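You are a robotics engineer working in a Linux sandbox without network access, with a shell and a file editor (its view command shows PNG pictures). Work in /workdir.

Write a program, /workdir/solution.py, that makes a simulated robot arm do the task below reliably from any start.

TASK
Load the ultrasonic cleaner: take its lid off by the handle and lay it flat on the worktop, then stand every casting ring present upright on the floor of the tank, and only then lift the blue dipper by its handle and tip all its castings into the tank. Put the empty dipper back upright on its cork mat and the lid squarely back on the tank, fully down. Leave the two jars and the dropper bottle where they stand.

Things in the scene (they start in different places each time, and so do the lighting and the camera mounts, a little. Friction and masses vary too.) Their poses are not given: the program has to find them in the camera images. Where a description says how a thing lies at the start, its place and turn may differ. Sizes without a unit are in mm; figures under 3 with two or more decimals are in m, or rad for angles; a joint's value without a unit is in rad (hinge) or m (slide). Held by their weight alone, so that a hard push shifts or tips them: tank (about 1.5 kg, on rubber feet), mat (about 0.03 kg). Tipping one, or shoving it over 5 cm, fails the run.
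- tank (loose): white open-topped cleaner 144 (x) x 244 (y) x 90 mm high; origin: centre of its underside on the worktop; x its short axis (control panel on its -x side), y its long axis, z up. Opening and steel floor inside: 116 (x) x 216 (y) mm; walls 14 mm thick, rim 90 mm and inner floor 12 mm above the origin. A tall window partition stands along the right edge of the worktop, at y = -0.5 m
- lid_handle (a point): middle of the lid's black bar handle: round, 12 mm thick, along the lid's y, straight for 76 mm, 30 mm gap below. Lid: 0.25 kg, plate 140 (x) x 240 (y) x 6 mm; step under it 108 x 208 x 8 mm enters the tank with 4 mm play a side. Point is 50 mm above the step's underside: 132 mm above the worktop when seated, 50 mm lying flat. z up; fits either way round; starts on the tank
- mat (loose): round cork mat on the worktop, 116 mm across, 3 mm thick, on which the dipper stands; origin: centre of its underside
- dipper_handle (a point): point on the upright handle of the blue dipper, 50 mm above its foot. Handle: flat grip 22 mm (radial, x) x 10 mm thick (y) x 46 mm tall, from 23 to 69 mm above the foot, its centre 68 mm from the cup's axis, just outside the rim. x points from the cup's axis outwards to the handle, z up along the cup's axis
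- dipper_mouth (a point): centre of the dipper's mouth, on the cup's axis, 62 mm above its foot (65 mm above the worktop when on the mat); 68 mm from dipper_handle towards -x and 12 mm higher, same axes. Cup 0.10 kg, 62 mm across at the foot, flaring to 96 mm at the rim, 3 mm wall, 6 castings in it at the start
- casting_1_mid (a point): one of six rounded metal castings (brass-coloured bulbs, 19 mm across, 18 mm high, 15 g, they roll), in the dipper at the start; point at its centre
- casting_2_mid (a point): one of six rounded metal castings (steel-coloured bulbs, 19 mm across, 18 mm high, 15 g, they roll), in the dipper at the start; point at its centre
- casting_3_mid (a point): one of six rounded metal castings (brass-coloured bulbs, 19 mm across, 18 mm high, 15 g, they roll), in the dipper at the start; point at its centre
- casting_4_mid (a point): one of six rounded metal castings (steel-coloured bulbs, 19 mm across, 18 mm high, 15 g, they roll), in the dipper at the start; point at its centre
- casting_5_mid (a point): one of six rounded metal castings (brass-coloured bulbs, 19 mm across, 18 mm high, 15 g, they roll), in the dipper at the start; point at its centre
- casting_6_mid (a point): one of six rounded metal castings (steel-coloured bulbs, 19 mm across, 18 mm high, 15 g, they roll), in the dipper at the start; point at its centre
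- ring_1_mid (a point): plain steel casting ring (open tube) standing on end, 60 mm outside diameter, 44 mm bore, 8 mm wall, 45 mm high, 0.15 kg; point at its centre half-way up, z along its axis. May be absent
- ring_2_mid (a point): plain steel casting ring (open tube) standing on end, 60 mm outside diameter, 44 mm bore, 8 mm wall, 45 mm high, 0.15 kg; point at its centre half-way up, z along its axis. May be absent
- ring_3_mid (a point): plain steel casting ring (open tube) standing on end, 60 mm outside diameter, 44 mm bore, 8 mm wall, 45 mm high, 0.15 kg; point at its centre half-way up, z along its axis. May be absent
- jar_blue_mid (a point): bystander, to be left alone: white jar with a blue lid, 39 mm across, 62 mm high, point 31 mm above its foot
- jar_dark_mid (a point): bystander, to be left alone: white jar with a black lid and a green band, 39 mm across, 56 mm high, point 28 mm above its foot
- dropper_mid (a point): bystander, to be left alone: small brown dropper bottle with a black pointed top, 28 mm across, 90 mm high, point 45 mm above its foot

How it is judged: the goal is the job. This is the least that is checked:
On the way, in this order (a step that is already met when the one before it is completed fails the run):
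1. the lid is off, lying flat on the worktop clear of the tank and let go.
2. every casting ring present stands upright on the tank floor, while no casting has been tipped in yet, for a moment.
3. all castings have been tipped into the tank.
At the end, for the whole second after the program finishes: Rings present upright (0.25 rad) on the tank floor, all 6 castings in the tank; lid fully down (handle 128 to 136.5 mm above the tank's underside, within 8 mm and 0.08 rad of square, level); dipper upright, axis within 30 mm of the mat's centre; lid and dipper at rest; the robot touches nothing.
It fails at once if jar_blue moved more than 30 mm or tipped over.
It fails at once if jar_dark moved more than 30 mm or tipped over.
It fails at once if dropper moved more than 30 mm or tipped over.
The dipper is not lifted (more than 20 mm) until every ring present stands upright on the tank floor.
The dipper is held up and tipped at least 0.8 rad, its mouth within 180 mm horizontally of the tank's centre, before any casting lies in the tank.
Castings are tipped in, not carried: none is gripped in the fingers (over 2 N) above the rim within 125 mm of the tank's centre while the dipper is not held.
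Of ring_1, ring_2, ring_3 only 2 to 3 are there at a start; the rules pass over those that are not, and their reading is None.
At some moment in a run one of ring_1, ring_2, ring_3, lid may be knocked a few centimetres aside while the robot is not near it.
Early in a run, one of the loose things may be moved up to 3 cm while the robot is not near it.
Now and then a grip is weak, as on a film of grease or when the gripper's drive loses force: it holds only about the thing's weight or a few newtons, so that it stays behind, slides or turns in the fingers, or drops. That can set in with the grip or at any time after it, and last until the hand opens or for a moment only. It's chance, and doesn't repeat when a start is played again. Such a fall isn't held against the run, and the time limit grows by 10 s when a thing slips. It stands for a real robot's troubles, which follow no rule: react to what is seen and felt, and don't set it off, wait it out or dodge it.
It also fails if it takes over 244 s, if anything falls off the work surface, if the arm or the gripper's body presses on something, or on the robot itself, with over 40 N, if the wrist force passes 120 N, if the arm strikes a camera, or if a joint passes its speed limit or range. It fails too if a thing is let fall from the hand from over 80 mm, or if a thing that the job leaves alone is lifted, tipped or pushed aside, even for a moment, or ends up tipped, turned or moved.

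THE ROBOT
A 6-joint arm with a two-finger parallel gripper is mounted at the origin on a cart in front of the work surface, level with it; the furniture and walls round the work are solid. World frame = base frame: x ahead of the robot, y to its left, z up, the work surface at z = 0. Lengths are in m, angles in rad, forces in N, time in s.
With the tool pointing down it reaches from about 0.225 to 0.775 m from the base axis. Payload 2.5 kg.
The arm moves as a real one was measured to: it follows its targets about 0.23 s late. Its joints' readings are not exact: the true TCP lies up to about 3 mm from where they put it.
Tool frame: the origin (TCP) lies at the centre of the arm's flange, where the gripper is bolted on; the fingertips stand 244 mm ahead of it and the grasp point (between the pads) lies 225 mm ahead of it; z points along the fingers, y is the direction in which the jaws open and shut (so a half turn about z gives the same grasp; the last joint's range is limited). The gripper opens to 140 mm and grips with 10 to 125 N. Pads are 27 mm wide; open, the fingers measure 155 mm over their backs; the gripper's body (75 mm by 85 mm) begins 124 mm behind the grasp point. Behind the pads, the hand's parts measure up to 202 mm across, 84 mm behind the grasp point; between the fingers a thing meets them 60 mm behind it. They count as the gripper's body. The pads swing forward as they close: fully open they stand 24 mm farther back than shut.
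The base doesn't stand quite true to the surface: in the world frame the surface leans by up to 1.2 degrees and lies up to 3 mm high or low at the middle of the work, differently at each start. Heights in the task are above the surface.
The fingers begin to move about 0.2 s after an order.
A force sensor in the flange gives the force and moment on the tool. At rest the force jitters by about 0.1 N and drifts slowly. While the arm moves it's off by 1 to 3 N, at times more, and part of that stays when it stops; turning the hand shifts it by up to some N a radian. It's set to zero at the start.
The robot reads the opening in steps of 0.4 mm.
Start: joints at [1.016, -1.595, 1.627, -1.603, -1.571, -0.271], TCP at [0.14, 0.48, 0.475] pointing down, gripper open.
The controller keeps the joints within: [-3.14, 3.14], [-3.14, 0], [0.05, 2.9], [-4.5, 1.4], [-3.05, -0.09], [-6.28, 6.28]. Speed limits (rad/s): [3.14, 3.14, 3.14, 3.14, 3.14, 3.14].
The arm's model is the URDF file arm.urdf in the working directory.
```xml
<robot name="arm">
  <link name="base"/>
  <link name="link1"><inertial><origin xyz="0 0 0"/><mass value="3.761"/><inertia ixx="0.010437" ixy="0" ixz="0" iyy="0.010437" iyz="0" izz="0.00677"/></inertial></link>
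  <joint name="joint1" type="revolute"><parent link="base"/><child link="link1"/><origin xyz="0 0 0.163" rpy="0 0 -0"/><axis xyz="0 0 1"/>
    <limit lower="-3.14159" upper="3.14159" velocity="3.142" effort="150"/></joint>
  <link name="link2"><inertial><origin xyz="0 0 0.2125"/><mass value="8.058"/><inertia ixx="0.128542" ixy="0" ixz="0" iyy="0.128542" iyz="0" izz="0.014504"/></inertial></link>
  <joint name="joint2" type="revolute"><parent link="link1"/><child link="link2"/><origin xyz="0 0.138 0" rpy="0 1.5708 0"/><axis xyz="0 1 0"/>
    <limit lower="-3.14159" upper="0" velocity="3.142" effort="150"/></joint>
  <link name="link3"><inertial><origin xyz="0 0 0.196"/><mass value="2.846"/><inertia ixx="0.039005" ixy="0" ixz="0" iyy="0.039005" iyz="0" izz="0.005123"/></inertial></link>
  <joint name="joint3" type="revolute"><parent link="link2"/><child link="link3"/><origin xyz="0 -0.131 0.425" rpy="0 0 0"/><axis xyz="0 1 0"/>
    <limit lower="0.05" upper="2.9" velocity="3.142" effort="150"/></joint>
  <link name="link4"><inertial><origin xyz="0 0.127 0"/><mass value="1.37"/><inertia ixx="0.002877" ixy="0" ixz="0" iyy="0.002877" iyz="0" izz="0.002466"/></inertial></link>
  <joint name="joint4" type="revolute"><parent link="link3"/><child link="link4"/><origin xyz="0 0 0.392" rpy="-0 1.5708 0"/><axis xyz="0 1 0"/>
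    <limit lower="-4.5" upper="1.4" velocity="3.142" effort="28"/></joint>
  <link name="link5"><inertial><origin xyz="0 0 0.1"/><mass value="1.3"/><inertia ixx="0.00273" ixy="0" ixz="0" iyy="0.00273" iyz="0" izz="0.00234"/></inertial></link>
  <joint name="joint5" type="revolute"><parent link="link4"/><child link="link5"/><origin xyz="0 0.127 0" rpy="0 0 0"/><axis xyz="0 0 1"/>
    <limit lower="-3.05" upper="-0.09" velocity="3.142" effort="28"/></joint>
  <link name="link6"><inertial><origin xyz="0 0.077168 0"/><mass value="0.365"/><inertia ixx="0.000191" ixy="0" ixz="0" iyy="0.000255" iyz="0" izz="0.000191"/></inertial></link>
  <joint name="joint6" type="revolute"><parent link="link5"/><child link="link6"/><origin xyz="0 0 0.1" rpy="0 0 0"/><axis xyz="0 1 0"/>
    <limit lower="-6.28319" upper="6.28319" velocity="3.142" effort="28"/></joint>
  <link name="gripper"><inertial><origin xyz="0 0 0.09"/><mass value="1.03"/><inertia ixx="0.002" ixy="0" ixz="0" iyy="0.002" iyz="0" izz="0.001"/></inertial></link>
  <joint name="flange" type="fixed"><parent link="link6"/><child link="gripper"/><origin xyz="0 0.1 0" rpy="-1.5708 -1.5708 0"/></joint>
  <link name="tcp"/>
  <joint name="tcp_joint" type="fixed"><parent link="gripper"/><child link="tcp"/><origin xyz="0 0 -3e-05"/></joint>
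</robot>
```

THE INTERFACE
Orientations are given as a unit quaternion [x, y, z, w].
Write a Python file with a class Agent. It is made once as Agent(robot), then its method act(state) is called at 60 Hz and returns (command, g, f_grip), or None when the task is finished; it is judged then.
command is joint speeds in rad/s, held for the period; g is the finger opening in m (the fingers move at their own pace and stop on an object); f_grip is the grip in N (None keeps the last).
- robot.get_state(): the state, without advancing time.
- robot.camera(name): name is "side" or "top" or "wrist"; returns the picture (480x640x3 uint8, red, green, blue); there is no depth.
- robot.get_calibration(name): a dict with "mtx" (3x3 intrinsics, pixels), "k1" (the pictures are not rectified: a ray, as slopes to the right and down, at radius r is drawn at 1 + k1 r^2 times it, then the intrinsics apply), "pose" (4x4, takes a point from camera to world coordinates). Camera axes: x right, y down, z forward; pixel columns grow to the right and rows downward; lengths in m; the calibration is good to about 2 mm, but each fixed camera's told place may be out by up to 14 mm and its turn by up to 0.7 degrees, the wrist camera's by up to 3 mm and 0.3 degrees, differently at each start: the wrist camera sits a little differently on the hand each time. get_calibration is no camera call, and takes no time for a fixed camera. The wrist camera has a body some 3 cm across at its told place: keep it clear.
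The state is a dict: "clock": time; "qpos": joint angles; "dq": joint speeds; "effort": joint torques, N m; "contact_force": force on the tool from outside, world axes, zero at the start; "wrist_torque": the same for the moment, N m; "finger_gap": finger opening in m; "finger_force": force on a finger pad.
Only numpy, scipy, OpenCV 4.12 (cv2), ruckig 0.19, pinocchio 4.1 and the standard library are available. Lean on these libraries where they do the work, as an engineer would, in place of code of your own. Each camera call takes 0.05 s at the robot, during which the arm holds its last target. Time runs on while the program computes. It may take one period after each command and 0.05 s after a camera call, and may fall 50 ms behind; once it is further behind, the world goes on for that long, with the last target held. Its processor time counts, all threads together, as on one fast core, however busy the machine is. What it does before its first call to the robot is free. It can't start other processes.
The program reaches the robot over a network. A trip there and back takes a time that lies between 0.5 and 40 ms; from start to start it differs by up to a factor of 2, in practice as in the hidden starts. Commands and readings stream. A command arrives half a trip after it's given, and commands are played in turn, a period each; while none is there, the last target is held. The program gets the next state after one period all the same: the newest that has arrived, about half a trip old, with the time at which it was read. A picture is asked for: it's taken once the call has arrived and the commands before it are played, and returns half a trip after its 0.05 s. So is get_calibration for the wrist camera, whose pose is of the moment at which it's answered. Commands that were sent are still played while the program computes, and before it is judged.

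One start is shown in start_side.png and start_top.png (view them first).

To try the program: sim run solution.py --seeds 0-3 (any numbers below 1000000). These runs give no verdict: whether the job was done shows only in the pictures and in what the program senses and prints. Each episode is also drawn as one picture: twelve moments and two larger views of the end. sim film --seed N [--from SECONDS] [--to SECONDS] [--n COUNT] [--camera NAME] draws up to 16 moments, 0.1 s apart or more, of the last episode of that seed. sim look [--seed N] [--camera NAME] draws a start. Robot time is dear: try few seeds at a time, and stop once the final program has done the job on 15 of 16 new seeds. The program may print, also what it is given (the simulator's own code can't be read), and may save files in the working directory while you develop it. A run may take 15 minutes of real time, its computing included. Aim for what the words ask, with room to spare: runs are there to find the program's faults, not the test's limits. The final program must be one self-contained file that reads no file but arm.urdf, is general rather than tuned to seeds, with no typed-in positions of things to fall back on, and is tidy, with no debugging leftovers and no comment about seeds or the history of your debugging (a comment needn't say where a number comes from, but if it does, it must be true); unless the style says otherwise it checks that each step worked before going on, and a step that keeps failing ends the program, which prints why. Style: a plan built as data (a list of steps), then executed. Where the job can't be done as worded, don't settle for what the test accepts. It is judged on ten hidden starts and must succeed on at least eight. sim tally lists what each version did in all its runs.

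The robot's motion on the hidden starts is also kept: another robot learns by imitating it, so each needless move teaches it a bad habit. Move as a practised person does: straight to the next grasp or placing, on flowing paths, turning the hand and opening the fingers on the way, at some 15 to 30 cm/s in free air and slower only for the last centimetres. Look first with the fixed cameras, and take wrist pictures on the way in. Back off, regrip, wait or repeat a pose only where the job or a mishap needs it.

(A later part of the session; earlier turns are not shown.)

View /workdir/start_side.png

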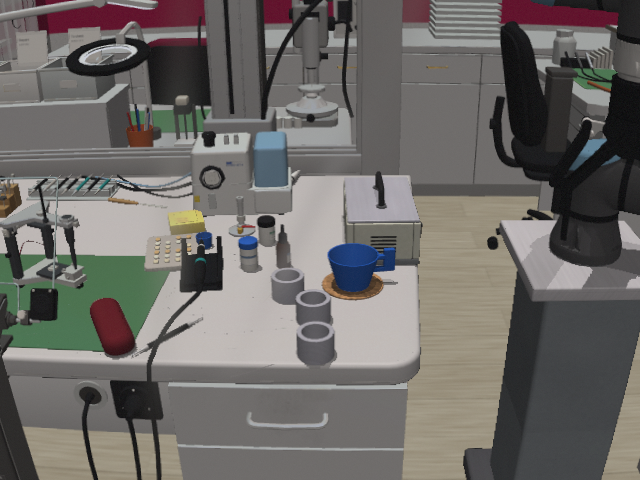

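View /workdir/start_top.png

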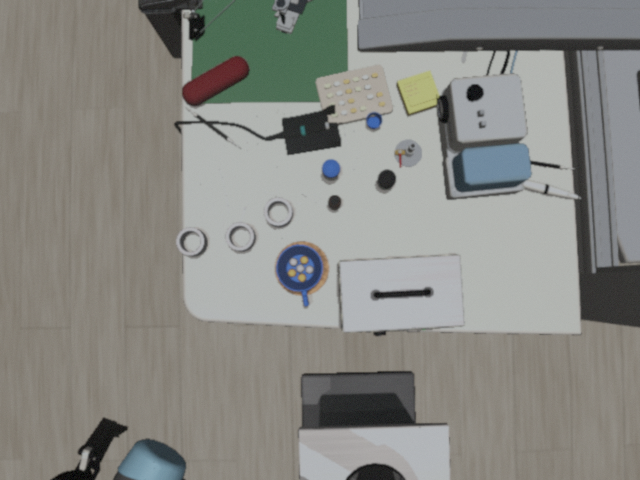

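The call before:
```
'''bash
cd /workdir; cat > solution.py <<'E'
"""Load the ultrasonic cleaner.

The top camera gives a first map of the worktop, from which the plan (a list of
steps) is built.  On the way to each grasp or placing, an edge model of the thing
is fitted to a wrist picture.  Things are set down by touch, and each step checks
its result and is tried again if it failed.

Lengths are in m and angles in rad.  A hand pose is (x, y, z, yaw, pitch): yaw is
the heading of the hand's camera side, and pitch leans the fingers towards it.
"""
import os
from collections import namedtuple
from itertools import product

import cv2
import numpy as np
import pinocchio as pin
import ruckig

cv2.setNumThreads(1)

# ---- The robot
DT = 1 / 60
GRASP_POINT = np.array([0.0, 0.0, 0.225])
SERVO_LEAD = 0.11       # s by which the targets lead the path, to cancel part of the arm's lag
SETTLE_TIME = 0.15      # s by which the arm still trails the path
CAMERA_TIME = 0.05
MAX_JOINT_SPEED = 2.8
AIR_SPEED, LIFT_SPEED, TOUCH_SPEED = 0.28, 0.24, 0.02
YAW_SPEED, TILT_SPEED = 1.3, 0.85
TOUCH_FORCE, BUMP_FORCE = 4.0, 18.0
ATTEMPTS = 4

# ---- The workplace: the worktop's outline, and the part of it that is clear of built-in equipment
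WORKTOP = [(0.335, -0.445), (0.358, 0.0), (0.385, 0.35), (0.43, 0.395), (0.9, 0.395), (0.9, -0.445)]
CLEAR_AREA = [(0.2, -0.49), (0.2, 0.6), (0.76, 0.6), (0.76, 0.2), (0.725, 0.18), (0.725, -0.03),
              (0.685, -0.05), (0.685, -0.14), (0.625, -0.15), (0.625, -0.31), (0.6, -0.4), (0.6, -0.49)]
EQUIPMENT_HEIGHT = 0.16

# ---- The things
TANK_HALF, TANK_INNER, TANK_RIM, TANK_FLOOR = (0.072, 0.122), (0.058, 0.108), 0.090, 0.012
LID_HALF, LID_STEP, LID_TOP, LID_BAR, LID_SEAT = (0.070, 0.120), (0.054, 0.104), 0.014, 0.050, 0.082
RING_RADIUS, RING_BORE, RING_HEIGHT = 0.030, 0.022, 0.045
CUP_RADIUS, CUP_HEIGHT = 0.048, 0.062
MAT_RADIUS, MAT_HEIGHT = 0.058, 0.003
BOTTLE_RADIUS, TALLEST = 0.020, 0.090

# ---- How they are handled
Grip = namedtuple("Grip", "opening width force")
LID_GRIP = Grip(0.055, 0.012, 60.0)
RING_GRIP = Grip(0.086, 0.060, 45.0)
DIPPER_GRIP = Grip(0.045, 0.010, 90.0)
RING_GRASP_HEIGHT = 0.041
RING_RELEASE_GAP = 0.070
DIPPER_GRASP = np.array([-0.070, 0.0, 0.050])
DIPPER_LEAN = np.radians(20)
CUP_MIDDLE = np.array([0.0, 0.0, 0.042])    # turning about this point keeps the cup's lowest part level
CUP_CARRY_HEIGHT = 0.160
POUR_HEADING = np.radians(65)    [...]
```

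View /workdir/m.png

```text
0 0.75 0.05 2 3 [ 0.514 -0.092  0.085] [ 2.309 -0.621  1.471] [-0.079 -0.021  0.067] [ 0.45 -0.32] -1.69 True
1 0.83 0.05 3 3 [0.539 0.085 0.084] [1.891 2.295 1.036] [-0.025 -0.018  0.013] [ 0.435 -0.26 ] 0.11 False
2 0.66 0.05 2 3 [ 0.52  -0.178  0.084] [ 2.788 -0.285  0.081] [ 0.039 -0.018 -0.152] [0.755 0.305] -1.66 True
3 0.65 0.05 3 3 [ 0.459 -0.092  0.081] [0.375 0.12  1.868] [-0.055  0.057 -0.015] [ 0.445 -0.37 ] -1.59 False
4 0.79 0.05 2 3 [ 0.445 -0.051  0.082] [ 0.202  0.376 -1.515] [ 0.004 -0.086  0.083] [ 0.405 -0.33 ] -0.09 False
5 0.7 0.05 3 3 [ 0.437 -0.064  0.081] [-1.227 -0.14  -0.329] [ 0.11  -0.116 -0.105] [0.74 0.32] -1.62 True
6 0.62 0.05 3 3 [ 0.427 -0.095  0.081] [ 0.686 -0.319  2.679] [0.045 0.05  0.04 ] [ 0.445 -0.37 ] -1.59 False
7 0.62 0.05 3 2 [ 0.424 -0.001  0.08 ] [0.692 0.612 1.362] [-0.082  0.044 -0.023] [ 0.425 -0.29 ] -0.05 False
8 0.7 0.05 2 3 [ 0.461 -0.116  0.081] [1.483 0.992 1.241] [ 0.013 -0.046 -0.191] [0.725 0.305] -1.24 True
9 0.56 0.06 3 3 [0.549 0.003 0.084] [ 0.636 -0.649  1.357] [ 0.095 -0.065 -0.009] [ 0.48 -0.29] 0.07 False
10 0.7 0.05 3 3 [ 0.525 -0.081  0.084] [ 2.339  2.29  -0.758] [-0.027 -0.044  0.039] [ 0.45 -0.31] -1.66 True
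11 0.84 0.05 2 3 [ 0.41  -0.103  0.084] [ 2.934 -0.854 -0.324] [ 0.045 -0.015 -0.113] [ 0.45 -0.34] -1.68 False
12 0.69 0.05 3 3 [0.499 0.045 0.077] [-0.371  0.473  2.539] [-0.041  0.039 -0.081] [ 0.49  -0.245] 0.09 False
13 0.52 0.05 2 3 [ 0.494 -0.054  0.08 ] [ 0.724 -0.968  1.976] [ 0.14  -0.038 -0.065] [ 0.41 -0.33] -0.06 False
14 0.77 0.05 3 3 [ 0.505 -0.16   0.083] [1.636 0.011 0.946] [0.052 0.074 0.029] [0.755 0.31 ] -1.74 True
15 0.7 0.05 3 3 [ 0.439 -0.093  0.082] [0.598 3.125 2.298] [-0.017 -0.041 -0.018] [0.755 0.31 ] -1.66 True
16 0.73 0.05 2 3 [ 0.483 -0.121  0.083] [2.349 0.893 1.868] [ 0.074 -0.012 -0.067] [ 0.445 -0.36 ] -1.61 False
17 0.86 0.05 2 4 [ 0.504 -0.186  0.084] [-0.866  0.971  2.802] [ 0.115 -0.068 -0.142] [0.755 0.32 ] -1.08 True
18 0.78 0.05 2 3 [ 0.465 -0.148  0.082] [2.434 0.174 2.542] [ 0.107 -0.004 -0.099] [ 0.445 -0.375] -1.67 False
19 0.63 0.05 2 3 [ 0.444 -0.046  0.076] [1.032 2.047 0.511] [ 0.071  0.047 -0.125] [ 0.415 -0.325] -0.1 False
20 0.79 0.05 2 3 [ 0.464 -0.068  0.084] [0.51  0.388 1.707] [0.038 0.051 0.006] [ 0.45 -0.3 ] -1.56 False
21 0.58 0.05 2 4 [0.483 0.037 0.084] [-0.16  -0.214  1.547] [-0.    -0.065 -0.11 ] [ 0.445 -0.245] -0.1 False
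22 0.72 0.05 3 3 [ 0.562 -0.002  0.078] [ 1.621 -0.06  -0.339] [ 0.042 -0.046  0.025] [ 0.485 -0.29 ] 0.03 True
23 0.68 0.05 2 3 [ 0.514 -0.169  0.082] [1.547 0.213 3.001] [ 0.113 -0.016 -0.095] [0.755 0.31 ] -1.42 True
```

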